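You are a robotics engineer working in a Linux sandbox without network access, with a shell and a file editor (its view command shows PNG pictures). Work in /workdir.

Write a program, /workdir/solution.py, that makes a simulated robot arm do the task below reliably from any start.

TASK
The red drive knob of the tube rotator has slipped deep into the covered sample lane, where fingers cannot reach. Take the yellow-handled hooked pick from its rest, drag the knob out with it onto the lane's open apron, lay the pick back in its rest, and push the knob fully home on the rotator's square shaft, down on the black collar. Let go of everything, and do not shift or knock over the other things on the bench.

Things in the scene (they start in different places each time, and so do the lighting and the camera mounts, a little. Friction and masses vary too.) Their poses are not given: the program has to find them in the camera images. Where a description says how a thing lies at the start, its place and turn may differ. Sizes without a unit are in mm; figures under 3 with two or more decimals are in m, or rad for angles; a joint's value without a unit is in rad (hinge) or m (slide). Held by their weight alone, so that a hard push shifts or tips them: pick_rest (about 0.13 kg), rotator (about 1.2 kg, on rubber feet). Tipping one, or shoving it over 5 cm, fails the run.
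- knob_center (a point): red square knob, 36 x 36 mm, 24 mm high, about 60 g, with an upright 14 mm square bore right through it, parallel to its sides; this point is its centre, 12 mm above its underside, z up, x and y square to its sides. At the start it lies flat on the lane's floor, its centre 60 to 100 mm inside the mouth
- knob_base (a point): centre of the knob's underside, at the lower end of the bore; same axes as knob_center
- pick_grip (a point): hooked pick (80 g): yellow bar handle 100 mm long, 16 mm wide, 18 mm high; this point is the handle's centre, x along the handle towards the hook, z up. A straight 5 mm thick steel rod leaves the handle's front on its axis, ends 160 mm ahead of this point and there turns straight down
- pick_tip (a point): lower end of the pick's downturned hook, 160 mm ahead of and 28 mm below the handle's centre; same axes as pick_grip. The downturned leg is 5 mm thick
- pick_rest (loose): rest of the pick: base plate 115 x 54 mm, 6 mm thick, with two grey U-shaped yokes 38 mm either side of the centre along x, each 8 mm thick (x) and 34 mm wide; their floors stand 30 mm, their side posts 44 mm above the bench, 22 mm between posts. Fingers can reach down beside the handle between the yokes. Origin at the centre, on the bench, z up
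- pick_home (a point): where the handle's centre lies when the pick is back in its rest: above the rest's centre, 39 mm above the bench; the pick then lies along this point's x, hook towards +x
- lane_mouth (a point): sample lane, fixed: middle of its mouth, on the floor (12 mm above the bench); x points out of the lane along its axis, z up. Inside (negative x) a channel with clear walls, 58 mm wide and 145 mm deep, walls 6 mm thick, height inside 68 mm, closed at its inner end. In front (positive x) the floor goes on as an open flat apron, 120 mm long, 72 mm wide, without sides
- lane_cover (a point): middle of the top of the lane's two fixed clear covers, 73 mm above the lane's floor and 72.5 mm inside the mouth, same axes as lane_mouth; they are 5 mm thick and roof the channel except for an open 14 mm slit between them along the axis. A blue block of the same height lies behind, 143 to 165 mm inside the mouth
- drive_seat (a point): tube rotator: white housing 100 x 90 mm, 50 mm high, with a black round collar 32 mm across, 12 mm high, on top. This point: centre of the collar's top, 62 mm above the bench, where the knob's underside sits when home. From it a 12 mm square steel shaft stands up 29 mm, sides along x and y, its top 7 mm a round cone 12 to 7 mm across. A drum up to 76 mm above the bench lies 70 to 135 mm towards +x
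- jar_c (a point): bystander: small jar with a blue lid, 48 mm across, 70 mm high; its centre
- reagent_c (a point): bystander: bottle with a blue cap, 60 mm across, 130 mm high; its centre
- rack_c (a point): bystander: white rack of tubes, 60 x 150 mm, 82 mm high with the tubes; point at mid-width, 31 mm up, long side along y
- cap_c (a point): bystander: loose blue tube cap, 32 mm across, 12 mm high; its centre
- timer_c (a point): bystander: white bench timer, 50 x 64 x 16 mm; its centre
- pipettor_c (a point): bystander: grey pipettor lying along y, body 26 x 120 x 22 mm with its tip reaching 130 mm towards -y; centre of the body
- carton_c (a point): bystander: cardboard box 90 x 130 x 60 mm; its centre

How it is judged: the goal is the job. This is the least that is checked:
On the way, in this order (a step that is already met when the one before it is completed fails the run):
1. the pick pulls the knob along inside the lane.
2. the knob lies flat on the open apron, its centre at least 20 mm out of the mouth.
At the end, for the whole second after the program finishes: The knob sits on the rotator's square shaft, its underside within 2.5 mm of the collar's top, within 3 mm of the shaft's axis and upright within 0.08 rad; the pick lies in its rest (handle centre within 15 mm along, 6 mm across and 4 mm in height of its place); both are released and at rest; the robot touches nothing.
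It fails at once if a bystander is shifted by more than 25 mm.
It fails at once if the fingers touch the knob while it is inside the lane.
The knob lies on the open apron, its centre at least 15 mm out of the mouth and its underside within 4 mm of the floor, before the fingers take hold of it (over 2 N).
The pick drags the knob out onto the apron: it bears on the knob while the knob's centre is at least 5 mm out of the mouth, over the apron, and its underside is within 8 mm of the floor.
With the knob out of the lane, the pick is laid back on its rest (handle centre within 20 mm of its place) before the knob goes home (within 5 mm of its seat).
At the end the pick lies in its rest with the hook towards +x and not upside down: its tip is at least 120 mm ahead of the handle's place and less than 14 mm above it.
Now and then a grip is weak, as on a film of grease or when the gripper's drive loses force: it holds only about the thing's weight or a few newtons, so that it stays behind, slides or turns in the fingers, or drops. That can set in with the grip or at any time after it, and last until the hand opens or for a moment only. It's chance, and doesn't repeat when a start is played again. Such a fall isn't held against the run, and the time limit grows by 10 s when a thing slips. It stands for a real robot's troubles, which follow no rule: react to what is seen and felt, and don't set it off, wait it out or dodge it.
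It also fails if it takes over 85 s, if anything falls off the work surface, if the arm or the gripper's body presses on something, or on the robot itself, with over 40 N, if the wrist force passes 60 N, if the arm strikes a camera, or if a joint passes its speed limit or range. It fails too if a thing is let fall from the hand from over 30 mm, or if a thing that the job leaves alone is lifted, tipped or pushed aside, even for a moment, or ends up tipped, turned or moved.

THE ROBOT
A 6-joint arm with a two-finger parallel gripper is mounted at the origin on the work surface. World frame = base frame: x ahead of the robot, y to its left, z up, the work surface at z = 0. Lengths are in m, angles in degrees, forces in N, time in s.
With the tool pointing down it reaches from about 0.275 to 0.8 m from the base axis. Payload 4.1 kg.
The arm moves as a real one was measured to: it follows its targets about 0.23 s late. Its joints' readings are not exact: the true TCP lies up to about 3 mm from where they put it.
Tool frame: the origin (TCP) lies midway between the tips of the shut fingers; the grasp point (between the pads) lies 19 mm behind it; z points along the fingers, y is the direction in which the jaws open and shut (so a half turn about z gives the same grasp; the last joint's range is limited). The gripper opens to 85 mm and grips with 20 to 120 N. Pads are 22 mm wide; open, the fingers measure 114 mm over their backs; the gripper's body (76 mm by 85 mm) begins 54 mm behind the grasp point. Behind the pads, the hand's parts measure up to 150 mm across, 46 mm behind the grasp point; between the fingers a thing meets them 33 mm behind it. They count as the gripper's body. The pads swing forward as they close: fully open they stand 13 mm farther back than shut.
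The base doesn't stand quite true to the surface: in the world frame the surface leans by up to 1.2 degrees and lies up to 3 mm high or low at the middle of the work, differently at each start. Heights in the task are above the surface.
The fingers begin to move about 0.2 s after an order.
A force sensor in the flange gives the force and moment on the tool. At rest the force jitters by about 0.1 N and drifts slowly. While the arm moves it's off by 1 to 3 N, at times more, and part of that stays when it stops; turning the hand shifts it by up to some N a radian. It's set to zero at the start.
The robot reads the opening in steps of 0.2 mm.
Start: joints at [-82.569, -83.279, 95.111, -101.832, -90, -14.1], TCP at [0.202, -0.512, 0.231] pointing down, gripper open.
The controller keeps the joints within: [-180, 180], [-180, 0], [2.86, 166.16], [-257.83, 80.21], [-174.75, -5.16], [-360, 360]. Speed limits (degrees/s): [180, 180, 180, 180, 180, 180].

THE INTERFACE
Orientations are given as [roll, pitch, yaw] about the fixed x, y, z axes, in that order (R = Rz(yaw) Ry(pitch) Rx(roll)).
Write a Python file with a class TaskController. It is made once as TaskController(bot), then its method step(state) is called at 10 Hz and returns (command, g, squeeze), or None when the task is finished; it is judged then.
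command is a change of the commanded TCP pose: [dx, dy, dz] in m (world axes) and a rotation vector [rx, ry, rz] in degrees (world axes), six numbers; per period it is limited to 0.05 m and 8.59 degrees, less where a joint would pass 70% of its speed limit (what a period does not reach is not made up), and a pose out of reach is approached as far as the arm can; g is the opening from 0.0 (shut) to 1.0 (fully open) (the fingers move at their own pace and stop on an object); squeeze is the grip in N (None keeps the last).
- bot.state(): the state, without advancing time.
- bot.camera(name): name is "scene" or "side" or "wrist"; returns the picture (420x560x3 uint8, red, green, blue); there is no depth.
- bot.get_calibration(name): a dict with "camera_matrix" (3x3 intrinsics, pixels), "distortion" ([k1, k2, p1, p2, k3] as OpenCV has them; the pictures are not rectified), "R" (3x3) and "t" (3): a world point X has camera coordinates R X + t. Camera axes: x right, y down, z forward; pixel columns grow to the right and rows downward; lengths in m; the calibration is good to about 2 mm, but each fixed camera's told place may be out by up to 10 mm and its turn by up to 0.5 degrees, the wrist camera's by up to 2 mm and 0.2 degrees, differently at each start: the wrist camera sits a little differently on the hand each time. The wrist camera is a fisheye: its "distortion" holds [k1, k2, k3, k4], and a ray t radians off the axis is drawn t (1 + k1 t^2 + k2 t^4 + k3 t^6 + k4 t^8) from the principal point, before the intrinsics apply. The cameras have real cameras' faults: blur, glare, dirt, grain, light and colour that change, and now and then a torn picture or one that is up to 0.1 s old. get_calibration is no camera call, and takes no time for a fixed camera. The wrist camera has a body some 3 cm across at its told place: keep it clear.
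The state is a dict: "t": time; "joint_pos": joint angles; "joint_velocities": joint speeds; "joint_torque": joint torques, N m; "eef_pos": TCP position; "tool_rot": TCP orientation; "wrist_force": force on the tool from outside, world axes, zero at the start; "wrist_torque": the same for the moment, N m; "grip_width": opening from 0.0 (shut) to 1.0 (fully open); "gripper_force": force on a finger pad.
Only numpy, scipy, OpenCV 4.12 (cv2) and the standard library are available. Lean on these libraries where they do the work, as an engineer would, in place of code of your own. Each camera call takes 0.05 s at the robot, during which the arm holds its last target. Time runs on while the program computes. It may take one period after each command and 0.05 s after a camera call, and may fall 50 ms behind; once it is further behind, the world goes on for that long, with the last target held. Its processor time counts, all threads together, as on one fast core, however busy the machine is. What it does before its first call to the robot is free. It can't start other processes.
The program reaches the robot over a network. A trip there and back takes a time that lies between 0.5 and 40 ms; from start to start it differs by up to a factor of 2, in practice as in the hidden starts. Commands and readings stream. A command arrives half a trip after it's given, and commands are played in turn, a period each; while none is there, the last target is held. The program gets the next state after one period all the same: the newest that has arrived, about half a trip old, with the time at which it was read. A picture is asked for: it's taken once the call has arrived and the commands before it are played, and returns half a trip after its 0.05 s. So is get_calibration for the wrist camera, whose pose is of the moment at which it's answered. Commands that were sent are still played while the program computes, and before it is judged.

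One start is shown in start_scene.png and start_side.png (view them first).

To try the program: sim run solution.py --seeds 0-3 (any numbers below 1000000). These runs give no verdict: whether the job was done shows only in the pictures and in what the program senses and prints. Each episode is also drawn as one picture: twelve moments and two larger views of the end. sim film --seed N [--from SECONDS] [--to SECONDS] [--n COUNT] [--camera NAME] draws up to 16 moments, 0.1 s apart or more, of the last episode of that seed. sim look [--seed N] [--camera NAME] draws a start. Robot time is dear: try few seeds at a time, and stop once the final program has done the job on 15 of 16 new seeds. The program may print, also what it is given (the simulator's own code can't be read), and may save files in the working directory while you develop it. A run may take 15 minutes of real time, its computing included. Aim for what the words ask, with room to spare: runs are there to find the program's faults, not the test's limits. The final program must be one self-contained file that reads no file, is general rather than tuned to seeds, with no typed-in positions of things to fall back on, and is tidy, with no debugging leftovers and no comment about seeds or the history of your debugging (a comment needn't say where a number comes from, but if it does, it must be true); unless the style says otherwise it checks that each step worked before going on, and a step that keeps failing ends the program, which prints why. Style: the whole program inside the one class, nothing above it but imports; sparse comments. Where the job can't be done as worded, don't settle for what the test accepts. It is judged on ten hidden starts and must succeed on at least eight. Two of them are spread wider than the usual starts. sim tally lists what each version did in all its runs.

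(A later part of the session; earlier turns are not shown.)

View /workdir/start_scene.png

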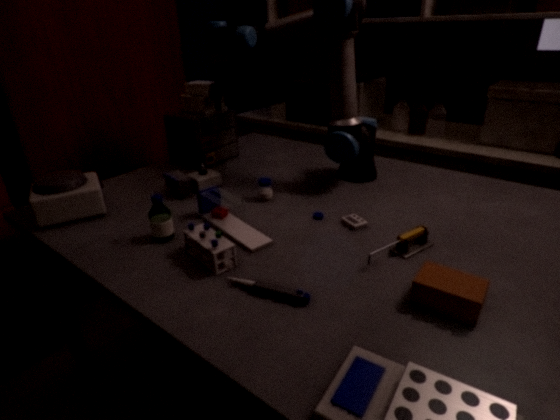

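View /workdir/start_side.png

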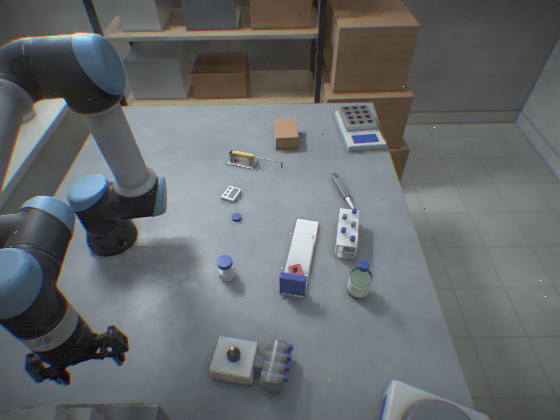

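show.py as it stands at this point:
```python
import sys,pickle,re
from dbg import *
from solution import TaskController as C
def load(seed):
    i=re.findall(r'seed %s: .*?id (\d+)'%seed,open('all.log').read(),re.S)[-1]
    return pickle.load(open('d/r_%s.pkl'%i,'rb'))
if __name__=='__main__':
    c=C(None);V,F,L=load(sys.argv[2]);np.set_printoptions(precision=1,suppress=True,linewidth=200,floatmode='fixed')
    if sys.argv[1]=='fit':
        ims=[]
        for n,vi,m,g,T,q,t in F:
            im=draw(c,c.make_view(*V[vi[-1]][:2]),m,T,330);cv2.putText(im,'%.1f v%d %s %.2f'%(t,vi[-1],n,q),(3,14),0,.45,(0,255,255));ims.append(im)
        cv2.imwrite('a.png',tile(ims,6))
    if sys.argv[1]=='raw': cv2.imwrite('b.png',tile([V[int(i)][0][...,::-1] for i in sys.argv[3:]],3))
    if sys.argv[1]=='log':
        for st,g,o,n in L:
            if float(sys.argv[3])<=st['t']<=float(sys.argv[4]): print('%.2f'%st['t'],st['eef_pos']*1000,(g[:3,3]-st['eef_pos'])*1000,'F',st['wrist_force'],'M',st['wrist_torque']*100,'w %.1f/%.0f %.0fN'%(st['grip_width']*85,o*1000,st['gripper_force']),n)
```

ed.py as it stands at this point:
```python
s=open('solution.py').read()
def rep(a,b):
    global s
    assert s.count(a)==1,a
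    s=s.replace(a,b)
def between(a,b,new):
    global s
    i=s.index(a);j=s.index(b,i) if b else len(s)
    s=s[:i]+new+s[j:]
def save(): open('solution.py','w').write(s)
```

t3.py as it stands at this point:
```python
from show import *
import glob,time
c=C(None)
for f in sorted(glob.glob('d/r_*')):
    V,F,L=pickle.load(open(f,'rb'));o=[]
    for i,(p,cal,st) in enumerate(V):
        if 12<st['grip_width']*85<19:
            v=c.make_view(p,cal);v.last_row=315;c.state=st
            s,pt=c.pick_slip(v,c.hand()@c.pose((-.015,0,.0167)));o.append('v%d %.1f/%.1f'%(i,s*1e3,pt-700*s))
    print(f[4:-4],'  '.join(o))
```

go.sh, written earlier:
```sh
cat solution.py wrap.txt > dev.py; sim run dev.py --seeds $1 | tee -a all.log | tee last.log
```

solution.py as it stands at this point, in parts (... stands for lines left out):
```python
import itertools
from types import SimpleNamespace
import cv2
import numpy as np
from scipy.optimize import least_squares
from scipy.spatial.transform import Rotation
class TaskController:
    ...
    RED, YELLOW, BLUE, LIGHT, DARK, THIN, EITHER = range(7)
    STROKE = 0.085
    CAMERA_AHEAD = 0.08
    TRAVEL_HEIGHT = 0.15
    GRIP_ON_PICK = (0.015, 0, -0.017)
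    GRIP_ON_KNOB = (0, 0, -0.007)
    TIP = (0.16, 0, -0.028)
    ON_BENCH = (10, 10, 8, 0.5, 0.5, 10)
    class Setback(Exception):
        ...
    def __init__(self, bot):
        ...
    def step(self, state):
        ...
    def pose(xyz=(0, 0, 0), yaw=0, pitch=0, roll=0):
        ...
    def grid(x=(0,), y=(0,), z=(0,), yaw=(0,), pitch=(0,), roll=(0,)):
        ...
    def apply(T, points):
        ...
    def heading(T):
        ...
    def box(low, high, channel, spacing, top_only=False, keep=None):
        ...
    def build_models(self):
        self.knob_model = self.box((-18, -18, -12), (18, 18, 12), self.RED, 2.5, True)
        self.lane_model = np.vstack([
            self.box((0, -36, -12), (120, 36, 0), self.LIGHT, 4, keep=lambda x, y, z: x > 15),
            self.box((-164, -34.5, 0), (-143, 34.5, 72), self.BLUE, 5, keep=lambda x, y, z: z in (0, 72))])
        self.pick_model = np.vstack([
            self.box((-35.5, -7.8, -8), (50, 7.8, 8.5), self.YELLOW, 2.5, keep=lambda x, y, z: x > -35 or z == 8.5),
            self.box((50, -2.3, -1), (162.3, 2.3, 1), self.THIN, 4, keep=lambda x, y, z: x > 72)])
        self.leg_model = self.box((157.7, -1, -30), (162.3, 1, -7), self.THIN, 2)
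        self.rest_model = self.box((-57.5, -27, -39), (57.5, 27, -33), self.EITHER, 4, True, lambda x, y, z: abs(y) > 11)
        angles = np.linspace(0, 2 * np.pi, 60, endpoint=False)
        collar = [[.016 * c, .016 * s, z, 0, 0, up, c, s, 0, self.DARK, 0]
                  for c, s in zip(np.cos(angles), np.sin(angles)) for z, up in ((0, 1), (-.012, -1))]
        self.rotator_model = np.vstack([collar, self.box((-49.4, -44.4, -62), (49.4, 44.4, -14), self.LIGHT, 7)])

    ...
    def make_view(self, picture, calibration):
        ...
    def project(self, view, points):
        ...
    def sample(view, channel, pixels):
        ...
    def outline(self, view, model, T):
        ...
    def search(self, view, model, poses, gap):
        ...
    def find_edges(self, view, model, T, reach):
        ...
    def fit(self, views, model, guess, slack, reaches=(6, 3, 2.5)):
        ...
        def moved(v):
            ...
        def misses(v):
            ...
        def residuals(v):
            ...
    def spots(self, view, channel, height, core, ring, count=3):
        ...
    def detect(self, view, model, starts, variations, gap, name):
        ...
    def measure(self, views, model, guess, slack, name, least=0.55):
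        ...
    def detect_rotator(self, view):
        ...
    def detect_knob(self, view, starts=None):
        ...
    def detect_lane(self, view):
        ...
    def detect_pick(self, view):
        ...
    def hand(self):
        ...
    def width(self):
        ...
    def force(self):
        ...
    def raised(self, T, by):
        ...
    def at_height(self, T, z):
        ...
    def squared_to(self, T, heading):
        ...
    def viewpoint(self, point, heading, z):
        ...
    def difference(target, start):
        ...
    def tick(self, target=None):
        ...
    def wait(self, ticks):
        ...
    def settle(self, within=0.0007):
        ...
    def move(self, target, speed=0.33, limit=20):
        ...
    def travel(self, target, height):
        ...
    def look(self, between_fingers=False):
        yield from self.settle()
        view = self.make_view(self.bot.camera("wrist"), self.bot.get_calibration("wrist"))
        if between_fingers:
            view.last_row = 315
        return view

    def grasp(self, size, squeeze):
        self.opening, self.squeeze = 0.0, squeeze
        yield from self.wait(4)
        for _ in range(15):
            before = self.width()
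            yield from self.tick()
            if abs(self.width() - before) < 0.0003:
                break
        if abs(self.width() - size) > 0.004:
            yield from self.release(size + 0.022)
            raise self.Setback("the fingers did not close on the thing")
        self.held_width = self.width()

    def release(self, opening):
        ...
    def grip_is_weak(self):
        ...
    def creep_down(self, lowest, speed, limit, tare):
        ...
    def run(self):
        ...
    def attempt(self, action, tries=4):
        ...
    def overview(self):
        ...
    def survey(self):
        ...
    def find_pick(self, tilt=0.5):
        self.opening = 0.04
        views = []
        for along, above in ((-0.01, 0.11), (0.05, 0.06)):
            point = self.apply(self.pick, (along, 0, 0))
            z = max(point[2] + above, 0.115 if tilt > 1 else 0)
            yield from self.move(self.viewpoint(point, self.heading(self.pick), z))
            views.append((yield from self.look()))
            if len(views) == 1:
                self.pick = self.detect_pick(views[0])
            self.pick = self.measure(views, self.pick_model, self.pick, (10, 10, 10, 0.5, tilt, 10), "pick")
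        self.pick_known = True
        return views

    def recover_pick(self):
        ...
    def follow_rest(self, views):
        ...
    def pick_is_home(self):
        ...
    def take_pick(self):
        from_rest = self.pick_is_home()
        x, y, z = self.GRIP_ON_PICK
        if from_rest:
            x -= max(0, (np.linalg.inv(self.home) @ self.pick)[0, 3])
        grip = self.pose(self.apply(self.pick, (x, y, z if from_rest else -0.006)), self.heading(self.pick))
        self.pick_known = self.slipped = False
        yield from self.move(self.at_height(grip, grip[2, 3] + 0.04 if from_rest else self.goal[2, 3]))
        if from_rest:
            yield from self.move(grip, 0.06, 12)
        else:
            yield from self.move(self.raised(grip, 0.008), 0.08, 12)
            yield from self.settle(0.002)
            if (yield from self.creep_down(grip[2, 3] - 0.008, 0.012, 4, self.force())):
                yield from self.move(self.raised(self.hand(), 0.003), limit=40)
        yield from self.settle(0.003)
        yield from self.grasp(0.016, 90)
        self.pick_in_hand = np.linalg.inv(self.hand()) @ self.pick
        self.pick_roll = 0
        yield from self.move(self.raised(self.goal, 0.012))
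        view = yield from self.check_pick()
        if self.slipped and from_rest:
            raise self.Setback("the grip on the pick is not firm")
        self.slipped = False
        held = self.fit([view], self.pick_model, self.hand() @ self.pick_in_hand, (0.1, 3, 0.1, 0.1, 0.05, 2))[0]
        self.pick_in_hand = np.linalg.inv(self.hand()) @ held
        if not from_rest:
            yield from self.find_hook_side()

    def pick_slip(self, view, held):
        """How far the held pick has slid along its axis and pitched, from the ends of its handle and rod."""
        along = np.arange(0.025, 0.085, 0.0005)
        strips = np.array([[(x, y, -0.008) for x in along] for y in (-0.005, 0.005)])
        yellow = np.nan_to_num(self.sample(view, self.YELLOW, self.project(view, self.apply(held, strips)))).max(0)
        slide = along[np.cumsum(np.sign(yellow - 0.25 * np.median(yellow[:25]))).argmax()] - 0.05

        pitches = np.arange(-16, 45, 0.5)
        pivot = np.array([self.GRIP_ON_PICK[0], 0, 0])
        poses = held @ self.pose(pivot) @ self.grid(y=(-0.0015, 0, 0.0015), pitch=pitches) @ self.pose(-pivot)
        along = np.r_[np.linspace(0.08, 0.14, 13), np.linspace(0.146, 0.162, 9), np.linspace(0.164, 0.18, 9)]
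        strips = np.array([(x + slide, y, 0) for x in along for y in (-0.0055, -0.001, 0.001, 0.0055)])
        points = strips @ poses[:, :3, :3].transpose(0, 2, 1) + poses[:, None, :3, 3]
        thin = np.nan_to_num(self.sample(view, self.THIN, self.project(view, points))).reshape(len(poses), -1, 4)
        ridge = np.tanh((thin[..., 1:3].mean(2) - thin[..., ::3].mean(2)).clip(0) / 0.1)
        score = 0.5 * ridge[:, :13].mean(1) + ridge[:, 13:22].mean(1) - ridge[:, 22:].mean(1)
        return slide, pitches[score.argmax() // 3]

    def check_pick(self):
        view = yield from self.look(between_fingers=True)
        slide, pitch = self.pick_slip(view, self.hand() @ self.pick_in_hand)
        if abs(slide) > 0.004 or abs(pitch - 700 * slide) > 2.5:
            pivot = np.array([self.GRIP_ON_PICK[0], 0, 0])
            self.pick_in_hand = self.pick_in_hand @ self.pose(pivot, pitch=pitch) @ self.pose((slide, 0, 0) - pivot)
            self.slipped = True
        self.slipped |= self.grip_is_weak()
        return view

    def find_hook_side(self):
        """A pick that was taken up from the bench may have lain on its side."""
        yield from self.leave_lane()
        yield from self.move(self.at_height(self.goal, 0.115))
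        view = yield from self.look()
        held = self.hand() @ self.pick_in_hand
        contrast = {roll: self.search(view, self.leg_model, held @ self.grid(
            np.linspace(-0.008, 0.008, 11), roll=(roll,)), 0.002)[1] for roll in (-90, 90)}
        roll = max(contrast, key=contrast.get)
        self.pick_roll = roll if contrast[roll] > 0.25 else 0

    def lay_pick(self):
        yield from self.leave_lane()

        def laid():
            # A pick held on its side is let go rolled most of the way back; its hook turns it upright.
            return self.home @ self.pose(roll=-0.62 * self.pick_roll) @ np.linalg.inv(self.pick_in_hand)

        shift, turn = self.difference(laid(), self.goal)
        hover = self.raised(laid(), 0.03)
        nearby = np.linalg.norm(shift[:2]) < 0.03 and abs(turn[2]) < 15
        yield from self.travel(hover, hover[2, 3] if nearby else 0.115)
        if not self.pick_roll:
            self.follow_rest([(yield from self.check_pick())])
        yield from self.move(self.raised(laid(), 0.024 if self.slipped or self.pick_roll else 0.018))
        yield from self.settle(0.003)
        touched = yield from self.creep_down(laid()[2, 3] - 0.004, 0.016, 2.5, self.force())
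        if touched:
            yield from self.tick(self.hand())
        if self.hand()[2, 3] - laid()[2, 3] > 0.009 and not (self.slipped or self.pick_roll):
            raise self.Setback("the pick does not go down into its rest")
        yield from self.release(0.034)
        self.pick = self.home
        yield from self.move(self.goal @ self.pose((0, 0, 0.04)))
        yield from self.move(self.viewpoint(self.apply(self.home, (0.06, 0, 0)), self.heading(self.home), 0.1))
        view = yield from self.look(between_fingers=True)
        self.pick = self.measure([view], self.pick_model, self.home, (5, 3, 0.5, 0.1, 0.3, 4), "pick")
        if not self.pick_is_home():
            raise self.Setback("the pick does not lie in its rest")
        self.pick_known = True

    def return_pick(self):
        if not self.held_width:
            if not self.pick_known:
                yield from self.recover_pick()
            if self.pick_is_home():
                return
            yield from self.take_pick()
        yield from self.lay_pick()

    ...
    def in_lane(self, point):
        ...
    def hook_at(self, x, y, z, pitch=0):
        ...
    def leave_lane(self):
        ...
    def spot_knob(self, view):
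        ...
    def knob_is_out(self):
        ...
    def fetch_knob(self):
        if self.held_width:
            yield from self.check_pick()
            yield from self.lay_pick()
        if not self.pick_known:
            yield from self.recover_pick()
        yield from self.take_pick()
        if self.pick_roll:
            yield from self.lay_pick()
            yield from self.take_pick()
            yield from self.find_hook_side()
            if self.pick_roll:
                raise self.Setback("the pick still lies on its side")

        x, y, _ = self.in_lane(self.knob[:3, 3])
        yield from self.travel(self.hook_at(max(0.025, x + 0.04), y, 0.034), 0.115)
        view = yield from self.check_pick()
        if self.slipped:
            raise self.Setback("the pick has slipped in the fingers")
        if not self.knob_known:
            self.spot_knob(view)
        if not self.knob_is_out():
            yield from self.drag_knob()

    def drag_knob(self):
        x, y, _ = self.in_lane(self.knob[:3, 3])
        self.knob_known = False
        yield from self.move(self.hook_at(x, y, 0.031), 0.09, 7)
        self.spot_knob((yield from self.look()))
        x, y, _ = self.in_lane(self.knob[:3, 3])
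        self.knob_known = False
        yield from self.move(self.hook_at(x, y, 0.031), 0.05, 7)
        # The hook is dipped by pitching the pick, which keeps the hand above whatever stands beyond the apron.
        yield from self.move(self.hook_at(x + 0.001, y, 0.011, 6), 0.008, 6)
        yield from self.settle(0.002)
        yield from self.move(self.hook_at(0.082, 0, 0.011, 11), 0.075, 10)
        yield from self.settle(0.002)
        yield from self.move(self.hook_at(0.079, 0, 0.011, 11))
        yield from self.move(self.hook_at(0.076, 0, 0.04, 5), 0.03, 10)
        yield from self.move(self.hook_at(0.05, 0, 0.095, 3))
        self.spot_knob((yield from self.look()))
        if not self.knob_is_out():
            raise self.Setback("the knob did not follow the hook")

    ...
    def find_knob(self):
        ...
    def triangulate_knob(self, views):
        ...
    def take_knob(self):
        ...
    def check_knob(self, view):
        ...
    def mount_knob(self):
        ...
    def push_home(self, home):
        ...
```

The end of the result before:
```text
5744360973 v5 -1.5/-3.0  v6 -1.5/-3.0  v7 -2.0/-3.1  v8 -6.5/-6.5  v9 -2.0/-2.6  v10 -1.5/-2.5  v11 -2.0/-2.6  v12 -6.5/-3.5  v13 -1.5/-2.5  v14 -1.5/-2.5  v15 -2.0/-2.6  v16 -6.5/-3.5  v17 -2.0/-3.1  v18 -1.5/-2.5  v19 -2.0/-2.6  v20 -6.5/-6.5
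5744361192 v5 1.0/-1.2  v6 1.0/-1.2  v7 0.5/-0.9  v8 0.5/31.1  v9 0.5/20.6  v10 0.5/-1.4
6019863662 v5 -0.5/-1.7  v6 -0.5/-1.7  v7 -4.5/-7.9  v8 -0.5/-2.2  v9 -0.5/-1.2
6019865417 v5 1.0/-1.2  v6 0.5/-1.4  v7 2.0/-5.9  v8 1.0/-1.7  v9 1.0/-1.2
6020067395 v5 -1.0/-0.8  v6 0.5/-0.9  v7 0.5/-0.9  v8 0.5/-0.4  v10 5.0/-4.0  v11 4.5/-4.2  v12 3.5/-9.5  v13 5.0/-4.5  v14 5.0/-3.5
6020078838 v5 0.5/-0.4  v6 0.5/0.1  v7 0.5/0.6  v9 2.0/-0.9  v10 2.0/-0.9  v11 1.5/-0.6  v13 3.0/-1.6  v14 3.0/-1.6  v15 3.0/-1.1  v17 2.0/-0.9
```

```bash
cd /workdir; cat > t4.py <<'E'
from show import *
c=C(None)
ap=c.lane_model[c.lane_model[:,9]==3]
for seed in (1,2,3,4):
    V,F,L=load(seed);n,vi,m,g,T,q,t=F[1];vs=[c.make_view(*V[i][:2]) for i in vi]
    for v in vs:v.last_row=315
    print(seed,'knob floor',F[0][4][2,3]*1e3-12)
    for n,m in dict(all=m,apron=ap,foot=np.vstack([ap,m[(m[:,9]==2)&(m[:,2]==0)]]),
        nofar=np.vstack([ap,c.box((-165,-35,0),(-143,35,73),2,5,keep=lambda x,y,z:z in(0,73) and x>-165)])).items():
        T,q=c.fit(vs,m,g,c.ON_BENCH);print('  %6s'%n,fmt(T),round(q,2))
E
python3 t4.py
```

```text
1 knob floor 11.384099029723991
     all   480.2    11.1    15.7     0.1     0.8   110.5 0.99
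   apron   479.7    11.8    12.2     0.0    -0.1   110.3 1.0
    foot   480.2    10.7    15.8     0.0     0.5   110.4 0.99
   nofar   480.4    10.7    15.8     0.1     0.5   110.5 0.99
2 knob floor 5.454739315159756
     all   436.4  -190.2    10.1    -0.1     0.5    80.8 1.0
   apron   436.6  -189.0     6.4    -0.0    -0.2    80.8 1.0
    foot   436.5  -190.2    10.1    -0.1     0.5    80.8 1.0
   nofar   436.4  -190.4    10.0    -0.1     0.4    80.8 1.0
3 knob floor 7.767109533492949
     all   446.8     3.0    10.9    -0.4     0.8    97.4 0.99
   apron   447.1     3.7     7.8    -0.1    -0.1    97.8 0.99
    foot   447.4     2.6    11.1    -0.2     0.5    97.8 0.99
   nofar   446.9     2.4    11.1    -0.4     0.4    97.4 0.99
4 knob floor 13.69305610711713
     all   551.7    30.9    15.5     0.1     1.0    80.7 0.93
   apron   551.6    31.1    12.8     0.0    -0.1    80.6 1.0
    foot   551.5    30.3    15.9    -0.0     0.7    80.6 0.92
   nofar   551.6    30.3    15.8     0.0     0.7    80.7 0.93
```

```bash
cd /workdir; python3 - <<'E'
from ed import *
rep("self.box((-164, -34.5, 0), (-143, 34.5, 72), self.BLUE, 5, keep=lambda x, y, z: z in (0, 72))","self.box((-165, -35, 0), (-143, 35, 73), self.BLUE, 5, keep=lambda x, y, z: z in (0, 73) and x > -165)")
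rep('''    def grasp(self''','''    def observe(self, interpret, between_fingers=False):
        """What interpret makes of a fresh view; a picture that it cannot use is taken again."""
        for left in (2, 1, 0):
            view = yield from self.look(between_fingers)
            try:
                return interpret(view)
            except self.Setback:
                if not left:
                    raise
            yield from self.tick()

    def grasp(self''')
between("        view = yield from self.check_pick()\n        if self.slipped and","        held = self.fit",'''        self.slip_tare = np.zeros(2)
        view = yield from self.check_pick(2)
        if self.slipped and from_rest:
            raise self.Setback("the grip on the pick is not firm")
        self.slipped = False
''')
rep('''@ held
        if not from_rest:''','''@ held
        self.slip_tare = self.pick_slip(view, held)
        if not from_rest:''')
rep("return slide, pitches[score.argmax() // 3]","return np.array([slide, pitches[score.argmax() // 3]])")
between("    def check_pick","    def find_hook_side",'''    def check_pick(self, leniency=1):
        """Notes a weak grip, or a slip that shows in two pictures running; returns the last view."""
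        self.slipped |= self.grip_is_weak()
        for _ in range(2):
            view = yield from self.look(between_fingers=True)
            slide, pitch = self.pick_slip(view, self.hand() @ self.pick_in_hand) - self.slip_tare
            if abs(slide) < 0.004 * leniency and abs(pitch) < 2.7 * leniency:
                return view
        pivot = np.array([self.GRIP_ON_PICK[0], 0, 0])
        self.pick_in_hand = self.pick_in_hand @ self.pose(pivot, pitch=pitch) @ self.pose((slide, 0, 0) - pivot)
        self.slipped = True
        return view

''')
between("        yield from self.move(self.raised(laid(), 0.024","        yield from self.release(0.034)",'''        unsure = self.slipped or self.pick_roll
        yield from self.move(self.raised(laid(), 0.024 if unsure else 0.017))
        yield from self.settle(0.002)
        touched = yield from self.creep_down(laid()[2, 3] + (-0.004 if unsure else 0.008), 0.008, 3, self.force())
        if touched:
            yield from self.tick(self.hand())
            if not unsure:
                self.slipped = True
                raise self.Setback("the pick does not go down into its rest")
        elif not unsure:
            yield from self.move(self.raised(laid(), 0.001), 0.02, 10)
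''')
rep('''        view = yield from self.look(between_fingers=True)
        self.pick = self.measure([view], self.pick_model, self.home, (5, 3, 0.5, 0.1, 0.3, 4), "pick")
''','''        self.pick = yield from self.observe(
            lambda view: self.measure([view], self.pick_model, self.home, (5, 3, 0.5, 0.1, 0.3, 4), "pick"), True)
''')
rep('''            yield from self.check_pick()
            yield from self.lay_pick()''','''            yield from self.lay_pick()''')
between("    def drag_knob","        # The hook is dipped",'''    def drag_knob(self):
        x, y, _ = before = self.in_lane(self.knob[:3, 3])
        # For a very deep knob the handle's front has to pass under the cover.
        z = 0.031 if x > -0.105 else 0.028
        self.knob_known = False
        yield from self.move(self.hook_at(x, y, z), 0.09, 7)
        yield from self.observe(self.spot_knob)
        x, y, _ = self.in_lane(self.knob[:3, 3])
        if abs(x - before[0]) > 0.007:
            raise self.Setback("the hook pushed the knob instead of passing over it")
        self.knob_known = False
        yield from self.move(self.hook_at(x, y, z), 0.05, 7)
''')
rep("        self.spot_knob((yield from self.look()))\n","        yield from self.observe(self.spot_knob)\n")
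rep('''        view = yield from self.check_pick()
        if self.slipped:''','''        yield from self.check_pick()
        if self.slipped:''')
rep("            self.spot_knob(view)\n","            yield from self.observe(self.spot_knob)\n")
rep('''        view = yield from self.look(between_fingers=True)
        self.knob = self.measure([view], self.knob_model, seated, (0.7, 1, 5, 0.1, 0.1, 5), "knob on the shaft")
        if np.linalg.norm(self.knob[:3, 3] - seated[:3, 3]) > 0.005:''','''        self.knob = yield from self.observe(
            lambda view: self.measure([view], self.knob_model, seated, (0.7, 1, 5, 0.1, 0.1, 5), "seated knob"), True)
        if np.linalg.norm(self.knob[:3, 3] - seated[:3, 3]) > 0.004:''')
save()
w=open('wrap.txt').read()
w=w.replace("    def step(","""    def pick_slip(s,v,h):
        r=super().pick_slip(v,h); print('%5.1f v%-2d slip %.1f %.1f'%(s.state['t'],v.i,r[0]*1e3,r[1])); return r
    def step(""")
open('wrap.txt','w').write(w)
E
sh go.sh 5-10 | grep -v drawn
```

```text
seed 5: ran (46.7 s, 0.27 s of it while the program computed)
  peaks (forces smoothed over 0.04 s; joint_speed as a share of its limit): {'wrist_N': 17.39, 'joint_speed': 0.45}
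  printed:
    id 6975160960
      6.5 v2  knob                607.5  -144.2    19.2     0.0    -0.0   -26.5 1.00
      6.5 v2  lane                611.1   -45.6    11.5    -0.1     0.3    87.5 1.00
      8.8 v3  pick                381.6   438.3    49.0     0.1     0.0   -13.0 0.85
     10.1 v4  pick                381.8   438.1    48.1     0.4    -0.1   -13.1 0.85
     10.1 v4  rest                382.3   437.5    47.7     0.4    -0.1   -13.4 0.55
     12.6 v5  slip 1.5 0.5
     12.6 v5  pick hand           -15.1    -0.0    16.7     0.4    -0.1    -0.1 0.81
     12.6 v5  slip 1.5 0.5
     15.7 v6  slip 1.0 0.0
     17.6 v7  knob                607.9  -143.0    23.8    -0.2     0.2    63.5 0.91
     22.8 v8  knob                613.9    27.2    23.1    -0.3     0.1    44.0 0.86
     25.4 v9  slip 1.5 0.5
     25.4 v9  rest                382.6   437.3    47.7     0.4    -0.1   -13.5 0.51
     27.2 creep False above lowest 1.2 gave [0. 0.] F [-0.5  0.   0. ]
     29.4 v10 pick                382.1   438.0    48.2     0.5    -0.1   -13.0 0.85
     32.3 v11 knob                612.5    27.5    23.0     0.3    -0.1  -136.0 1.00
     37.8 v12 rotator             537.3  -472.4    50.9     0.4     0.2   -14.6 0.98
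     38.9 v13 rotator             537.2  -472.2    51.1     0.6     0.4   -14.6 0.84
     38.9 v13 knob in the hand     -0.1    -0.5     6.6     0.2     0.1    -0.0 1.00
     42.4 creep False above lowest 1.0 gave [-0.  -0.2] F [-0.3 -0.8 -0.6]
     43.2 creep False above lowest 2.6 gave [0. 0.] F [ 0.1 -0.4  0.1]
     43.8 creep True above lowest 10.0 gave [-0.2  0.2] F [-2.6  2.6 14.7]
     45.3 v14 seated knob         537.7  -472.3    64.9    -0.0     0.0  -104.4 1.00
    Done after 45.3 s
seed 6: ran (62.98 s, 0.27 s of it while the program computed)
  peaks (forces smoothed over 0.04 s; joint_speed as a share of its limit): {'wrist_N': 19.83, 'joint_speed': 0.44}
  printed:
    id 6975163807
      6.3 v2  knob                494.7  -144.9    26.8     0.1     0.0     2.4 1.00
      6.3 v2  lane                494.7   -84.6    18.4     0.1     0.4    90.7 0.97
      8.8 v3  pick                431.6   408.9    41.8    -0.4    -0.1    12.2 0.76
     10.0 v4  pick                431.3   408.8    44.3    -0.6    -0.2    12.0 0.77
     10.0 v4  rest                435.0   410.7    44.0    -0.6    -0.2    11.5 0.99
     12.6 v5  slip -1.0 -2.5
     12.6 v5  pick hand           -15.2    -0.8    16.7    -0.6    -0.1     0.6 0.65
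     12.6 v5  slip -1.0 -4.5
     16.3 v6  slip -2.0 -7.5
     16.3 v7  slip -3.5 -7.5
    16.3 s: the pick has slipped in the fingers; trying again
     19.9 v8  slip 2.5 2.0
     19.9 v9  slip 2.0 2.0
     19.9 v9  rest                434.8   410.2    43.9    -0.6    -0.2    11.6 0.81
     23.6 creep True above lowest 6.1 gave [0. 0.] F [-1.2 -0.9  8.8]
     25.4 v10 pick                430.9   409.5    44.4    -0.6    -0.2    11.8 0.75
     27.9 v11 slip -0.5 -3.0
     27.9 v11 pick hand           -15.2    -0.9    16.7    -0.6    -0.2     0.7 0.72
     27.9 v11 slip -0.5 -5.5
     31.6 v12 slip 0.0 -7.5
     33.0 v13 knob                495.1  -144.5    30.7     0.2     0.4    93.4 0.93
     37.8 v14 knob                493.0   -10.2    29.8     0.1     0.4    82.8 0.93
     40.9 v15 slip 0.0 -1.0
     40.9 v16 slip 0.5 -2.5
     40.9 v16 rest                435.2   410.5    43.9    -0.6    -0.2    11.3 0.75
     44.5 creep True above lowest 6.1 gave [ 0. -0.] F [-1.1 -1.   7.9]
     46.3 v17 pick                430.2   409.4    44.3    -0.6    -0.2    11.9 0.87
     49.0 v18 knob                492.7   -10.2    29.6    -0.1    -0.4   -97.0 1.00
     53.8 v19 rotator             504.0  -374.1    65.0    -0.0     0.2    -1.4 0.96
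     54.8 v20 rotator             503.9  -373.9    65.5    -0.0     0.6    -1.7 0.86
     54.8 v20 knob in the hand     -0.5    -0.6     4.7    -0.1    -0.7     0.2 0.96
     58.4 creep False above lowest 1.0 gave [0. 0.] F [0.1 0.7 0.2]
     59.2 creep False above lowest 2.6 gave [0. 0.] F [ 0.5  0.2 -0.4]
     60.1 creep True above lowest 7.5 gave [-0.   0.1] F [-1.8  3.  16.6]
     61.6 v21 seated knob         504.6  -373.7    76.5    -0.0    -0.0   -91.8 1.00
    Done after 61.6 s
seed 7: ran (46.82 s, 0.27 s of it while the program computed)
  peaks (forces smoothed over 0.04 s; joint_speed as a share of its limit): {'wrist_N': 20.75, 'joint_speed': 0.45}
  printed:
    id 6975161006
      6.7 v2  knob                449.2    -4.1    23.9     0.1     0.0   -48.5 0.98
      6.7 v2  lane                458.8    83.8    16.4    -0.2    -0.0    85.4 0.99
      8.9 v3  pick                416.6   426.6    51.4    -0.0    -0.0   -11.1 0.89
     10.2 v4  pick                417.3   425.9    50.1     0.1    -0.1   -11.2 0.86
     10.2 v4  rest                420.1   424.9    49.5     0.1    -0.1   -11.1 0.56
     12.8 v5  slip 1.5 -1.5
     12.8 v5  pick hand           -15.1     0.8    16.7     0.1    -0.1     0.3 0.96
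     12.8 v5  slip 1.5 0.5
     15.9 v6  slip 1.0 0.0
     17.7 v7  knob                450.4    -2.7    28.3    -0.1    -0.2    42.8 0.70
     22.9 v8  knob                464.0   156.7    28.5    -0.1    -0.2    40.7 0.86
     25.6 v9  slip 2.0 1.0
     25.6 v9  rest                420.2   424.6    49.5     0.1    -0.1   -12.1 0.50
     27.4 creep False above lowest 1.1 gave [0. 0.] F [ 0.6 -0.5  0. ]
     29.5 v10 pick                417.1   426.0    50.3     0.1    -0.1   -10.8 0.90
     32.6 v11 knob                463.1   155.7    28.3     0.1     0.2  -139.4 1.00
     37.9 v12 rotator             602.9  -314.4    58.6     0.1    -0.3    17.5 0.98
     39.0 v13 rotator             602.9  -314.1    58.7     0.3    -0.5    17.3 0.87
     39.0 v13 knob in the hand      0.1     0.8     6.3     0.1     0.5     0.5 1.00
     42.5 creep False above lowest 0.9 gave [-0.1 -0. ] F [-0.6 -0.5 -0.3]
     43.3 creep False above lowest 2.5 gave [0. 0.] F [-0.6 -0.1 -0.2]
     43.9 creep True above lowest 10.0 gave [-0.4  0.3] F [-5.3  3.7 17.3]
     45.4 v14 seated knob         603.4  -314.2    72.4     0.0     0.0  -162.5 1.00
    Done after 45.4 s
seed 8: ran (44.13 s, 0.26 s of it while the program computed)
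  peaks (forces smoothed over 0.04 s; joint_speed as a share of its limit): {'wrist_N': 17.78, 'joint_speed': 0.44}
  printed:
    id 6975257446
      6.1 v2  knob                521.3  -106.4    23.5     0.0    -0.0    20.4 1.00
      6.1 v2  lane                504.1   -44.1    14.7     0.0     0.6   104.8 0.95
      8.4 v3  pick                347.1   378.2    42.4    -0.1    -0.1   -11.9 0.96
      9.7 v4  pick                347.5   377.9    42.1    -0.2    -0.2   -12.0 0.99
      9.7 v4  rest                349.9   377.4    41.5    -0.2    -0.2   -12.2 0.90
     12.3 v5  slip 0.5 0.0
     12.3 v5  pick hand           -15.2     0.8    16.6    -0.2    -0.2     0.1 0.97
     12.3 v5  slip 0.5 0.0
     15.2 v6  slip 0.5 -0.5
     16.7 v7  knob                521.8  -106.0    27.2     0.1     0.6   111.1 0.95
     21.6 v8  knob                484.0    28.8    25.9     0.1     0.6   112.0 0.91
     23.9 v9  slip 0.5 0.0
     23.9 v9  rest                350.3   377.5    41.4    -0.2    -0.2   -13.0 0.76
     25.7 creep False above lowest 1.2 gave [0. 0.] F [-0.3 -0.5  0.1]
     27.9 v10 pick                347.1   378.1    42.1    -0.2    -0.2   -11.7 1.00
     29.7 v11 knob                483.8    28.8    25.7    -0.1    -0.6   -67.9 1.00
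     35.1 v12 rotator             402.7  -426.9    62.4    -0.1     0.2     5.5 0.90
     36.2 v13 rotator             402.6  -426.6    63.4     0.4     0.5     5.4 0.86
     36.2 v13 knob in the hand     -0.4     0.8     4.9    -0.2    -0.1    -0.1 1.00
     39.7 creep False above lowest 1.1 gave [0. 0.] F [-0.7 -0.1  0.3]
     40.5 creep False above lowest 2.7 gave [0. 0.] F [ 0.5 -0.3  0.2]
     41.2 creep True above lowest 8.6 gave [-0.   0.1] F [-1.5  2.2 12.8]
     42.7 v14 seated knob         402.9  -426.2    75.0    -0.0    -0.0   -84.5 1.00
    Done after 42.7 s
seed 9: ran (43.81 s, 0.25 s of it while the program computed)
  peaks (forces smoothed over 0.04 s; joint_speed as a share of its limit): {'wrist_N': 17.43, 'joint_speed': 0.39}
  printed:
    id 7010074428
      6.1 v2  knob                470.8  -176.7    25.3    -0.0     0.0   -20.9 1.00
      6.1 v2  lane                455.7  -107.6    15.9     0.1     0.8   104.5 0.98
      8.1 v3  pick                448.5   376.8    39.1    -0.3    -0.1   -19.7 0.91
      9.3 v4  pick                448.5   376.6    39.2    -0.4    -0.2   -19.8 0.86
      9.3 v4  rest                452.1   374.4    38.6    -0.4    -0.2   -20.0 0.76
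     11.9 v5  slip 0.0 -0.5
     11.9 v5  pick hand           -15.2    -0.5    16.6    -0.5    -0.2    -0.0 0.78
     11.9 v5  slip 0.0 -1.0
     14.7 v6  slip -0.5 -1.5
     16.2 v7  knob                470.9  -176.1    28.8    -0.4     0.7    69.0 0.84
     21.2 v8  knob                436.8   -36.4    26.8    -0.5     0.6    61.9 0.84
     23.4 v9  slip 0.5 -0.5
     23.4 v9  rest                452.8   374.0    38.5    -0.4    -0.2   -20.1 0.44
     25.3 creep False above lowest 1.1 gave [0. 0.] F [-0.3  0.5 -0.3]
     27.5 v10 pick                448.3   377.1    39.1    -0.4    -0.3   -19.8 0.92
     29.9 v11 knob                436.2   -36.2    26.6     0.5    -0.6  -118.3 1.00
     34.9 v12 rotator             528.6  -403.6    64.5     0.0     0.1     8.7 0.95
     36.0 v13 rotator             528.5  -403.3    64.8    -0.2     0.3     8.8 0.83
     36.0 v13 knob in the hand     -0.4    -0.6     5.6     0.4    -0.8     0.2 1.00
     39.5 creep False above lowest 0.9 gave [0. 0.] F [-0.5 -0.1 -0.2]
     40.3 creep False above lowest 2.5 gave [0. 0.] F [-0.6 -0.6 -0.1]
     40.9 creep True above lowest 9.5 gave [-0.1  0.1] F [-2.   1.8 13.1]
     42.4 v14 seated knob         528.7  -402.9    77.0    -0.0    -0.0   -81.5 1.00
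    Done after 42.4 s
seed 10: ran (46.77 s, 0.27 s of it while the program computed)
  peaks (forces smoothed over 0.04 s; joint_speed as a share of its limit): {'wrist_N': 23.9, 'joint_speed': 0.45}
  printed:
    id 7010435168
      6.6 v2  knob                554.1   -82.2    22.0     0.0    -0.0   -49.0 0.96
      6.6 v2  lane                561.6    -3.1    14.9     0.1     0.4    83.0 1.00
      8.9 v3  pick                462.5   325.4    44.3    -0.2    -0.1    -8.8 0.99
     10.1 v4  pick                462.4   325.0    44.9    -0.4     0.1    -8.8 0.90
     10.1 v4  rest                461.9   324.8    44.3    -0.4     0.1    -9.0 0.62
     12.7 v5  slip 0.5 -0.5
     12.7 v5  pick hand           -15.2     1.5    16.7    -0.4     0.1     0.3 0.82
     12.7 v5  slip 0.0 -0.5
     16.1 v6  slip 0.0 -1.0
     17.7 v7  knob                554.2   -81.0    27.3    -0.2     0.4    41.0 0.88
     22.7 v8  knob                570.9    69.7    26.3    -0.2     0.4    39.7 0.86
     25.5 v9  slip 0.5 0.0
     25.5 v9  rest                461.1   325.1    44.2    -0.4     0.1   -10.0 0.58
     27.3 creep False above lowest 1.1 gave [0. 0.] F [0.1 0.1 0.7]
     29.4 v10 pick                461.9   325.0    44.9    -0.4     0.1    -8.6 0.99
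     32.5 v11 knob                570.4    67.8    26.1     0.2    -0.4  -140.3 1.00
     37.8 v12 rotator             374.8  -284.5    62.2     0.0     0.2    14.6 1.00
     38.8 v13 rotator             374.9  -284.3    62.7     0.1     0.1    14.6 0.90
     38.8 v13 knob in the hand     -0.3     1.4     5.6     0.2    -1.2    -0.0 1.00
     42.4 creep False above lowest 1.0 gave [0. 0.] F [-0.3 -0.4  0.1]
     43.2 creep False above lowest 2.6 gave [0. 0.] F [0.2 0.3 0.2]
     43.9 creep True above lowest 8.4 gave [0. 0.] F [-1.1  1.9 13.9]
     45.4 v14 seated knob         376.1  -284.5    74.0    -0.0    -0.0  -165.3 1.00
    Done after 45.4 s
6 run
```

```bash
cd /workdir; python3 - <<'E'
from show import *
c=C(None);V,F,L=load(6);ims=[]
for i in (4,5,6,8,12,15):
    v=c.make_view(*V[i][:2]);ims.append(np.hstack([cv2.resize(x[20:320,240:340],None,fx=3,fy=3) for x in (v.picture[...,::-1],cv2.cvtColor((v.channels[5]*800).astype('u1'),8))]))
cv2.imwrite('b.png',tile(ims,3))
E
python3 show.py fit 6; grep drawn last.log
```

View /workdir/b.png

```text
seed 5 drawn, picture: /workdir/pics/film_18_5.png
seed 6 drawn, picture: /workdir/pics/film_18_6.png
seed 7 drawn, picture: /workdir/pics/film_18_7.png
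seed 8 drawn, picture: /workdir/pics/film_18_8.png
seed 9 drawn, picture: /workdir/pics/film_18_9.png
seed 10 drawn, picture: /workdir/pics/film_18_10.png
```

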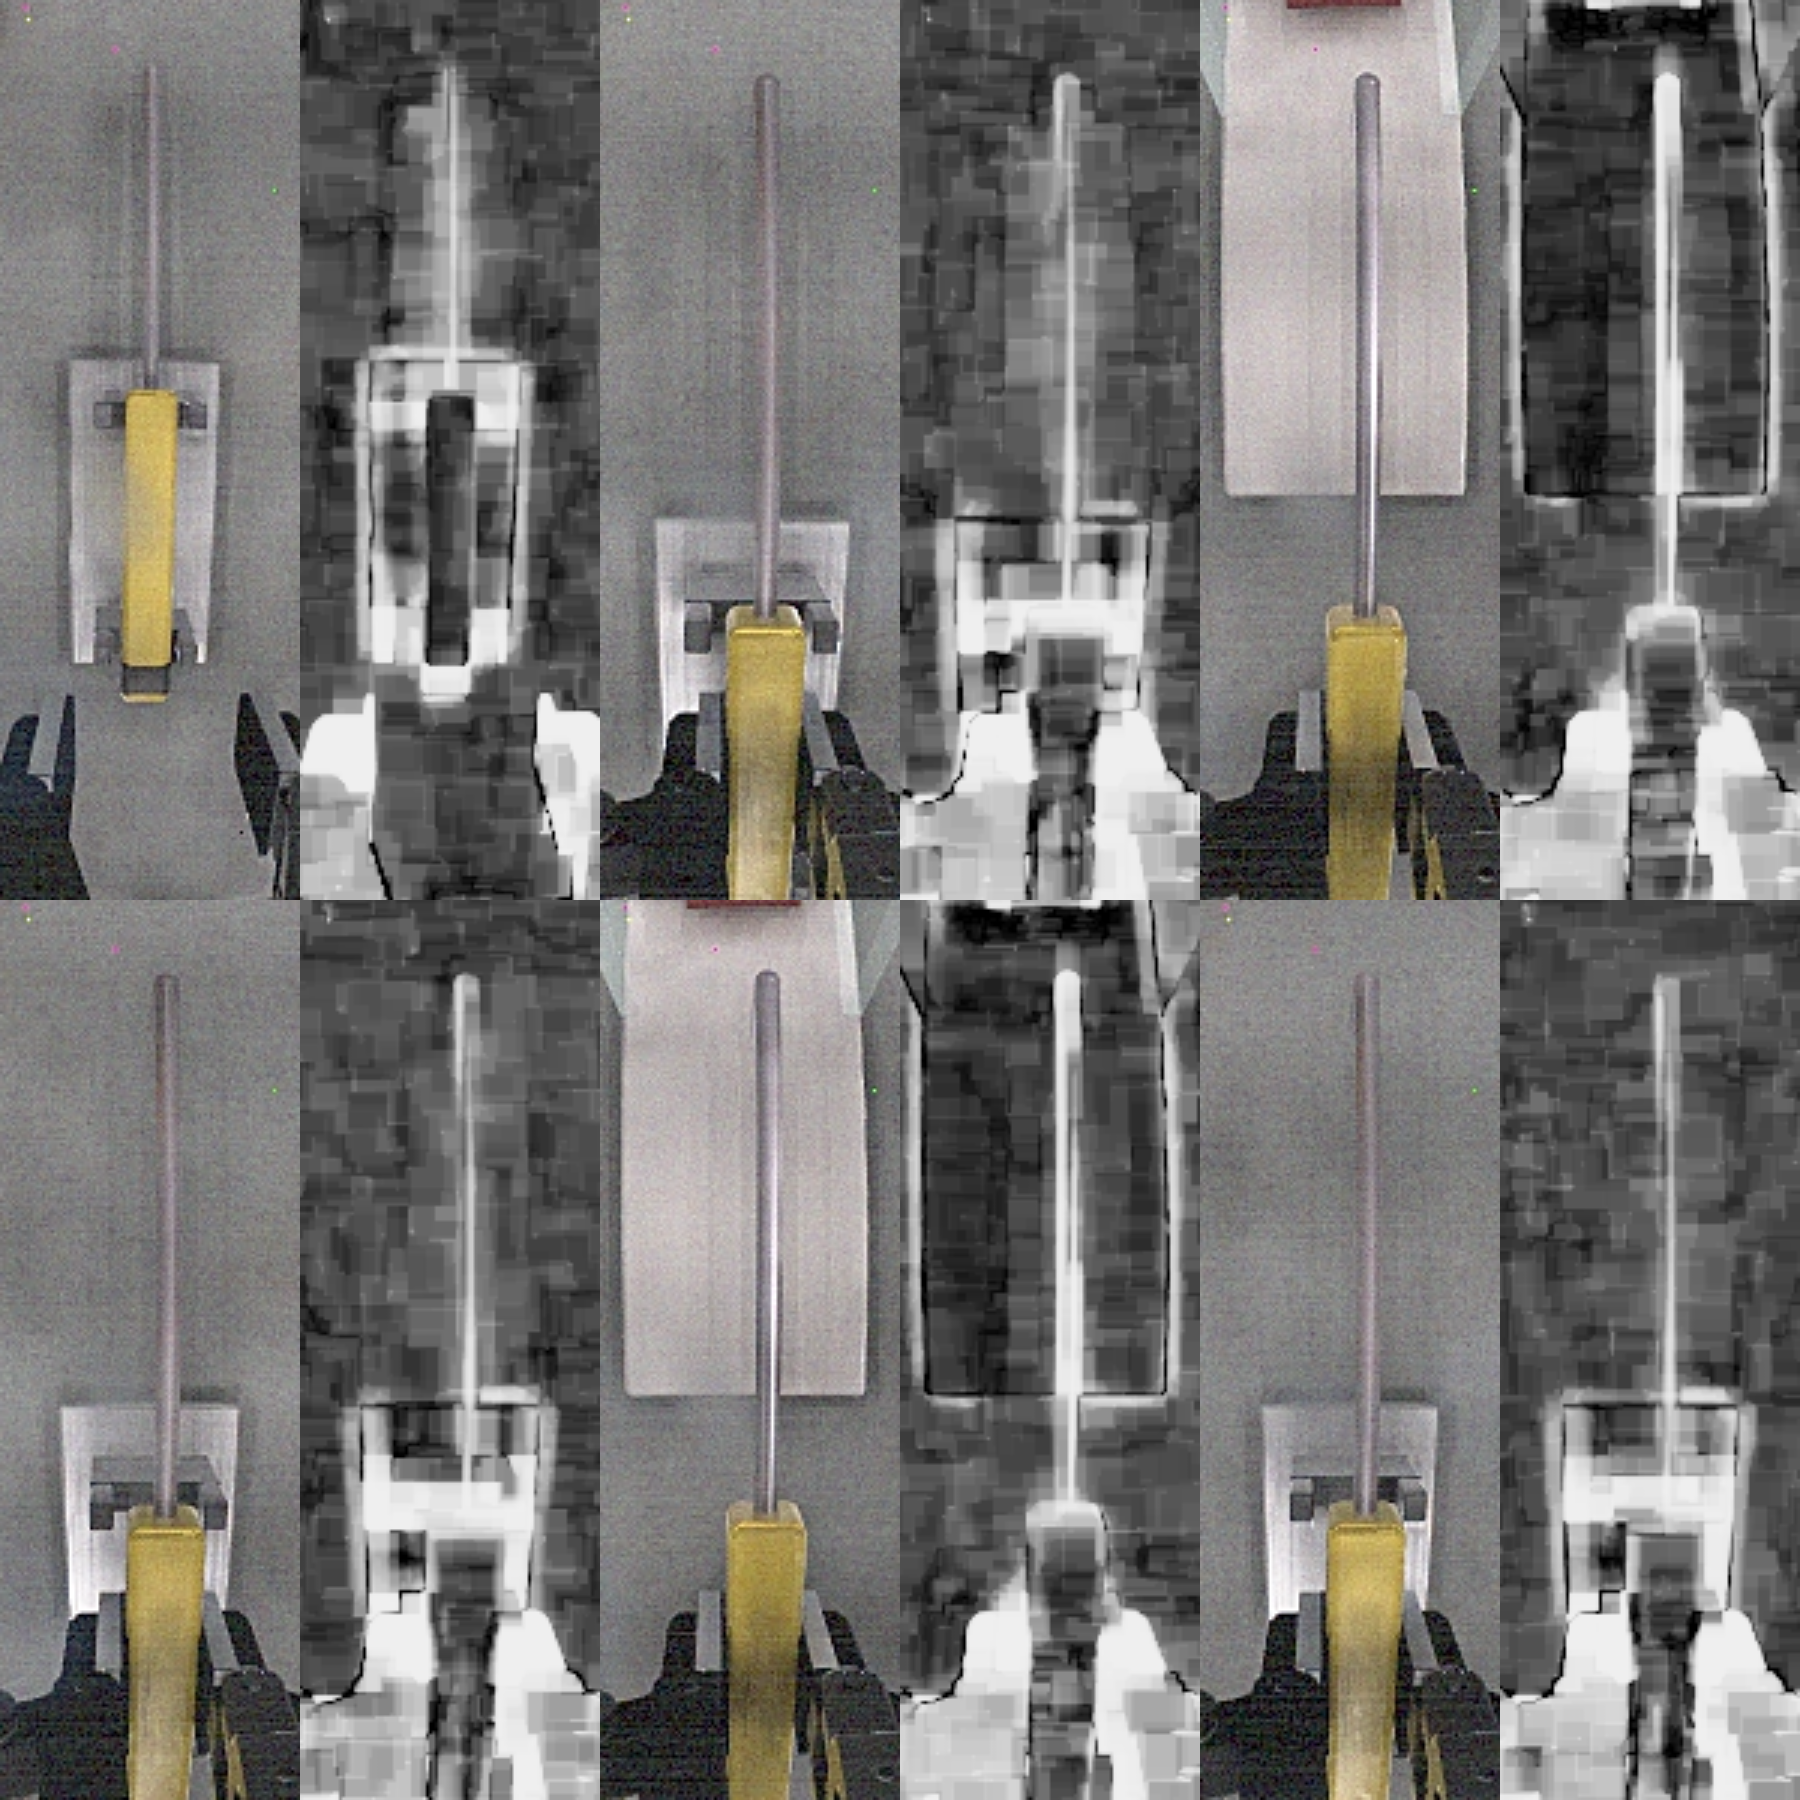

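```bash
cd /workdir; python3 - <<'E'
from ed import *
rep("np.linspace(0.146, 0.162, 9), np.linspace(0.164, 0.18, 9)","np.linspace(0.151, 0.162, 9), np.linspace(0.163, 0.174, 9)")
rep("ridge = np.tanh((thin[..., 1:3].mean(2) - thin[..., ::3].mean(2)).clip(0) / 0.1)","ridge = (thin[..., 1:3].mean(2) - thin[..., ::3].mean(2)).clip(0)")
rep("score = 0.5 * ridge[:, :13].mean(1) + ridge[:, 13:22].mean(1) - ridge[:, 22:].mean(1)","score = 0.3 * ridge[:, :13].mean(1) + ridge[:, 13:22].mean(1) - 1.3 * ridge[:, 22:].mean(1)")
rep("(0.1, 3, 0.1, 0.1, 0.05, 2)","(0.1, 3, 0.1, 0.1, 0.05, 0.07)")
rep('''for along, above in ((-0.01, 0.11), (0.05, 0.06)):
            point = self.apply(self.pick, (along, 0, 0))''','''for along, aside, above in ((0.01, -0.08, 0.11), (0.05, 0.02, 0.06)):
            point = self.apply(self.pick, (along, aside, 0))''')
save()
E
sed -i 's/pt-700\*s/pt/' t3.py; python3 t3.py; sh go.sh 6,9,11,12 touch.txt | grep -E "seed|peaks|TOUCH|slip|pick|rest|lane|Done|s:|Giv"
```

```text
5744360973 v5 -1.5/-4.0  v6 -1.5/-4.0  v7 -2.0/-4.5  v8 -6.5/-10.5  v9 -2.0/-4.5  v10 -1.5/-4.0  v11 -2.0/-4.5  v12 -6.5/-9.0  v13 -1.5/-4.0  v14 -1.5/-4.0  v15 -2.0/-4.5  v16 -6.5/-10.5  v17 -2.0/-4.5  v18 -1.5/-4.0  v19 -2.0/-4.5  v20 -6.5/-10.5
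5744361192 v5 1.0/-1.0  v6 1.0/-1.0  v7 0.5/-1.0  v8 0.5/30.5  v9 0.5/22.5  v10 0.5/-1.5
6019863662 v5 -0.5/-2.0  v6 -0.5/-2.0  v7 -4.5/-7.5  v8 -0.5/-2.5  v9 -0.5/-2.0
6019865417 v5 1.0/-0.5  v6 0.5/-1.0  v7 2.0/-5.0  v8 1.0/-1.0  v9 1.0/-0.5
6020067395 v5 -1.0/-2.0  v6 0.5/-0.5  v7 0.5/-0.5  v8 0.5/-0.5  v10 5.0/-1.0  v11 4.5/-1.0  v12 3.5/-7.0  v13 5.0/-1.0  v14 5.0/-0.5
6020078838 v5 0.5/0.0  v6 0.5/0.0  v7 0.5/0.5  v9 2.0/0.0  v10 2.0/0.0  v11 1.5/0.0  v13 3.0/0.0  v14 3.0/0.0  v15 3.0/0.5  v17 2.0/0.0
6975160960 v5 1.0/0.0  v6 1.0/0.0  v7 0.5/-5.0  v8 1.0/0.0  v9 1.0/0.0
6975161006 v5 1.5/0.0  v6 1.0/0.0  v7 1.0/31.5  v8 1.0/-0.5  v9 1.5/0.5
6975163807 v5 -1.5/-3.0  v6 -2.5/-7.0  v7 -2.5/-4.5  v8 -0.5/-1.5  v9 -1.0/-2.0  v11 -1.0/-2.5  v12 -0.5/-5.0  v13 -1.0/-2.5  v14 -1.5/-3.5  v15 0.0/-1.0  v16 -0.5/-1.5
6975257446 v5 0.0/-1.0  v6 0.0/-1.0  v7 0.5/-0.5  v8 0.0/-1.0  v9 0.5/0.0
7010074428 v5 0.0/-1.0  v6 -1.5/-1.0  v7 -1.0/-1.0  v8 -1.5/-2.0  v9 0.0/-1.0
7010435168 v5 0.0/-1.0  v6 0.0/-0.5  v7 -0.5/29.0  v8 0.0/-1.0  v9 0.5/0.0
seed 6: ran (40.47 s, 0.76 s of it while the program computed)
  peaks (forces smoothed over 0.04 s; joint_speed as a share of its limit): {'wrist_N': 1.39, 'joint_speed': 0.44}
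      6.3 v2  lane                494.7   -84.6    18.3     0.1     0.4    90.7 0.97
      8.8 v3  pick                435.6   420.2    12.6     0.3    -0.1    11.7 0.85
     10.1 v4  pick                437.1   423.5     1.0     0.4    -0.1    11.6 0.42
    10.1 s: the pick does not match the pictures; trying again
     17.2 v7  lane                494.7   -84.5    18.1     0.1     0.4    90.8 0.93
     19.8 v8  pick                430.4   412.5    41.9     0.3    -0.1    11.5 0.66
     20.9 v9  pick                430.8   409.4    47.1     0.3    -0.4    12.2 0.55
    20.9 s: the pick does not match the pictures; trying again
     27.1 v12 lane                494.7   -84.7    18.5     0.1     0.4    90.8 0.97
     29.7 v13 pick                430.2   412.7    43.7     0.2    -0.1    10.9 0.50
    29.7 s: the pick does not match the pictures; trying again
     35.2 v16 lane                494.7   -84.6    18.3     0.1     0.4    90.7 0.95
     37.8 v17 pick                434.8   419.9    12.1     0.3    -0.0    11.8 0.81
     39.1 v18 pick                435.0   420.8     8.8     0.5    -0.1    11.6 0.42
    Giving up: the pick does not match the pictures
seed 9: ran (47.61 s, 0.25 s of it while the program computed)
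  peaks (forces smoothed over 0.04 s; joint_speed as a share of its limit): {'wrist_N': 16.85, 'joint_speed': 0.39}
      6.1 v2  lane                455.7  -107.6    15.9     0.1     0.8   104.5 0.99
      7.9 v3  pick                449.5   380.5    36.7     0.2    -0.1   -21.6 0.62
      9.2 v4  pick                448.3   376.8    37.7     0.1    -0.2   -19.7 0.69
      9.2 v4  rest                451.8   374.2    37.6     0.1    -0.2   -19.8 0.79
     11.8 v5  slip 0.0 -1.5
     11.8 v5  pick hand           -15.2    -0.6    16.7     0.0    -0.1     0.0 0.79
     11.8 v5  slip 0.0 -1.5
     14.6 v6  slip -0.5 -2.0
    TOUCH tip z -1.78296434795747
     27.1 v9  slip 0.0 -1.5
     27.1 v9  rest                452.5   374.4    37.5     0.1    -0.2   -18.9 0.49
     31.2 v10 pick                448.1   377.2    37.8     0.1    -0.2   -19.8 0.90
    Done after 46.2 s
seed 11: ran (60.91 s, 0.26 s of it while the program computed)
  peaks (forces smoothed over 0.04 s; joint_speed as a share of its limit): {'wrist_N': 18.24, 'joint_speed': 0.42}
      6.6 v2  lane                421.5  -175.1    11.0    -0.2     0.6    78.6 0.99
      9.2 v3  pick                469.9   258.8    36.9     0.2    -0.0    -2.0 0.82
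     10.6 v4  pick                471.0   258.9    36.3    -0.1    -0.1    -1.9 0.79
     10.6 v4  rest                470.8   259.1    35.9    -0.1    -0.1    -1.9 0.86
     13.1 v5  slip 0.5 -0.5
    13.1 s: the grip on the pick is not firm; trying again
     13.9 v6  slip 1.0 -1.0
     13.9 v6  rest                470.5   258.8    35.8    -0.1    -0.1    -2.2 0.56
     19.6 v7  pick                470.7   259.0    36.5    -0.1    -0.1    -1.9 0.98
     22.2 v8  slip 1.0 -0.5
     22.2 v8  pick hand           -15.2    -0.3    16.6    -0.1    -0.1     0.0 0.87
     22.2 v8  slip 1.0 -1.5
     25.7 v9  slip 1.5 -1.0
    TOUCH tip z -1.7660642476987916
     39.8 v12 slip 1.5 -0.5
     39.8 v12 rest                471.3   259.1    35.8    -0.1    -0.1    -2.5 0.56
     43.8 v13 pick                471.2   259.1    36.4    -0.1    -0.1    -2.0 0.95
    Done after 59.5 s
seed 12: ran (66.46 s, 0.26 s of it while the program computed)
  peaks (forces smoothed over 0.04 s; joint_speed as a share of its limit): {'wrist_N': 19.88, 'joint_speed': 0.45}
      6.8 v2  lane                619.6    85.7    17.0    -0.3     0.9    83.6 0.96
      9.3 v3  pick                412.0   352.1    35.3     0.3    -0.1    -0.8 0.95
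     10.7 v4  pick                412.8   350.6    39.4     0.2    -0.6    -0.7 0.82
     10.7 v4  rest                416.2   349.9    38.8     0.2    -0.6    -0.9 0.92
     13.3 v5  slip 1.0 -1.0
     13.3 v5  pick hand           -15.4     0.6    16.5     0.2    -0.6     0.0 0.80
     13.3 v5  slip 1.0 -3.5
     16.9 v6  slip 1.5 -0.5
     16.9 v7  slip 1.5 -0.5
    16.9 s: the pick has slipped in the fingers; trying again
     20.4 v8  slip 1.0 -3.5
     20.4 v8  rest                416.5   349.7    38.8     0.2    -0.6    -1.0 0.71
     25.8 v9  pick                413.3   351.0    39.5     0.2    -0.7    -0.6 0.98
     28.5 v10 slip 1.0 -1.0
     28.5 v10 pick hand           -14.9     0.5    16.5     0.2    -0.6     0.0 0.80
     28.5 v10 slip 1.0 -0.5
     32.0 v11 slip 1.5 -0.5
    TOUCH tip z -0.5421886087977023
     45.4 v14 slip 1.5 0.0
     45.4 v14 rest                417.2   349.8    38.7     0.2    -0.6    -1.6 0.68
     49.5 v15 pick                412.9   350.8    39.5     0.2    -0.7    -0.5 0.98
    Done after 65.1 s
seed 6 drawn, picture: /workdir/pics/film_22_6.png
seed 9 drawn, picture: /workdir/pics/film_22_9.png
seed 11 drawn, picture: /workdir/pics/film_22_11.png
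seed 12 drawn, picture: /workdir/pics/film_22_12.png
```

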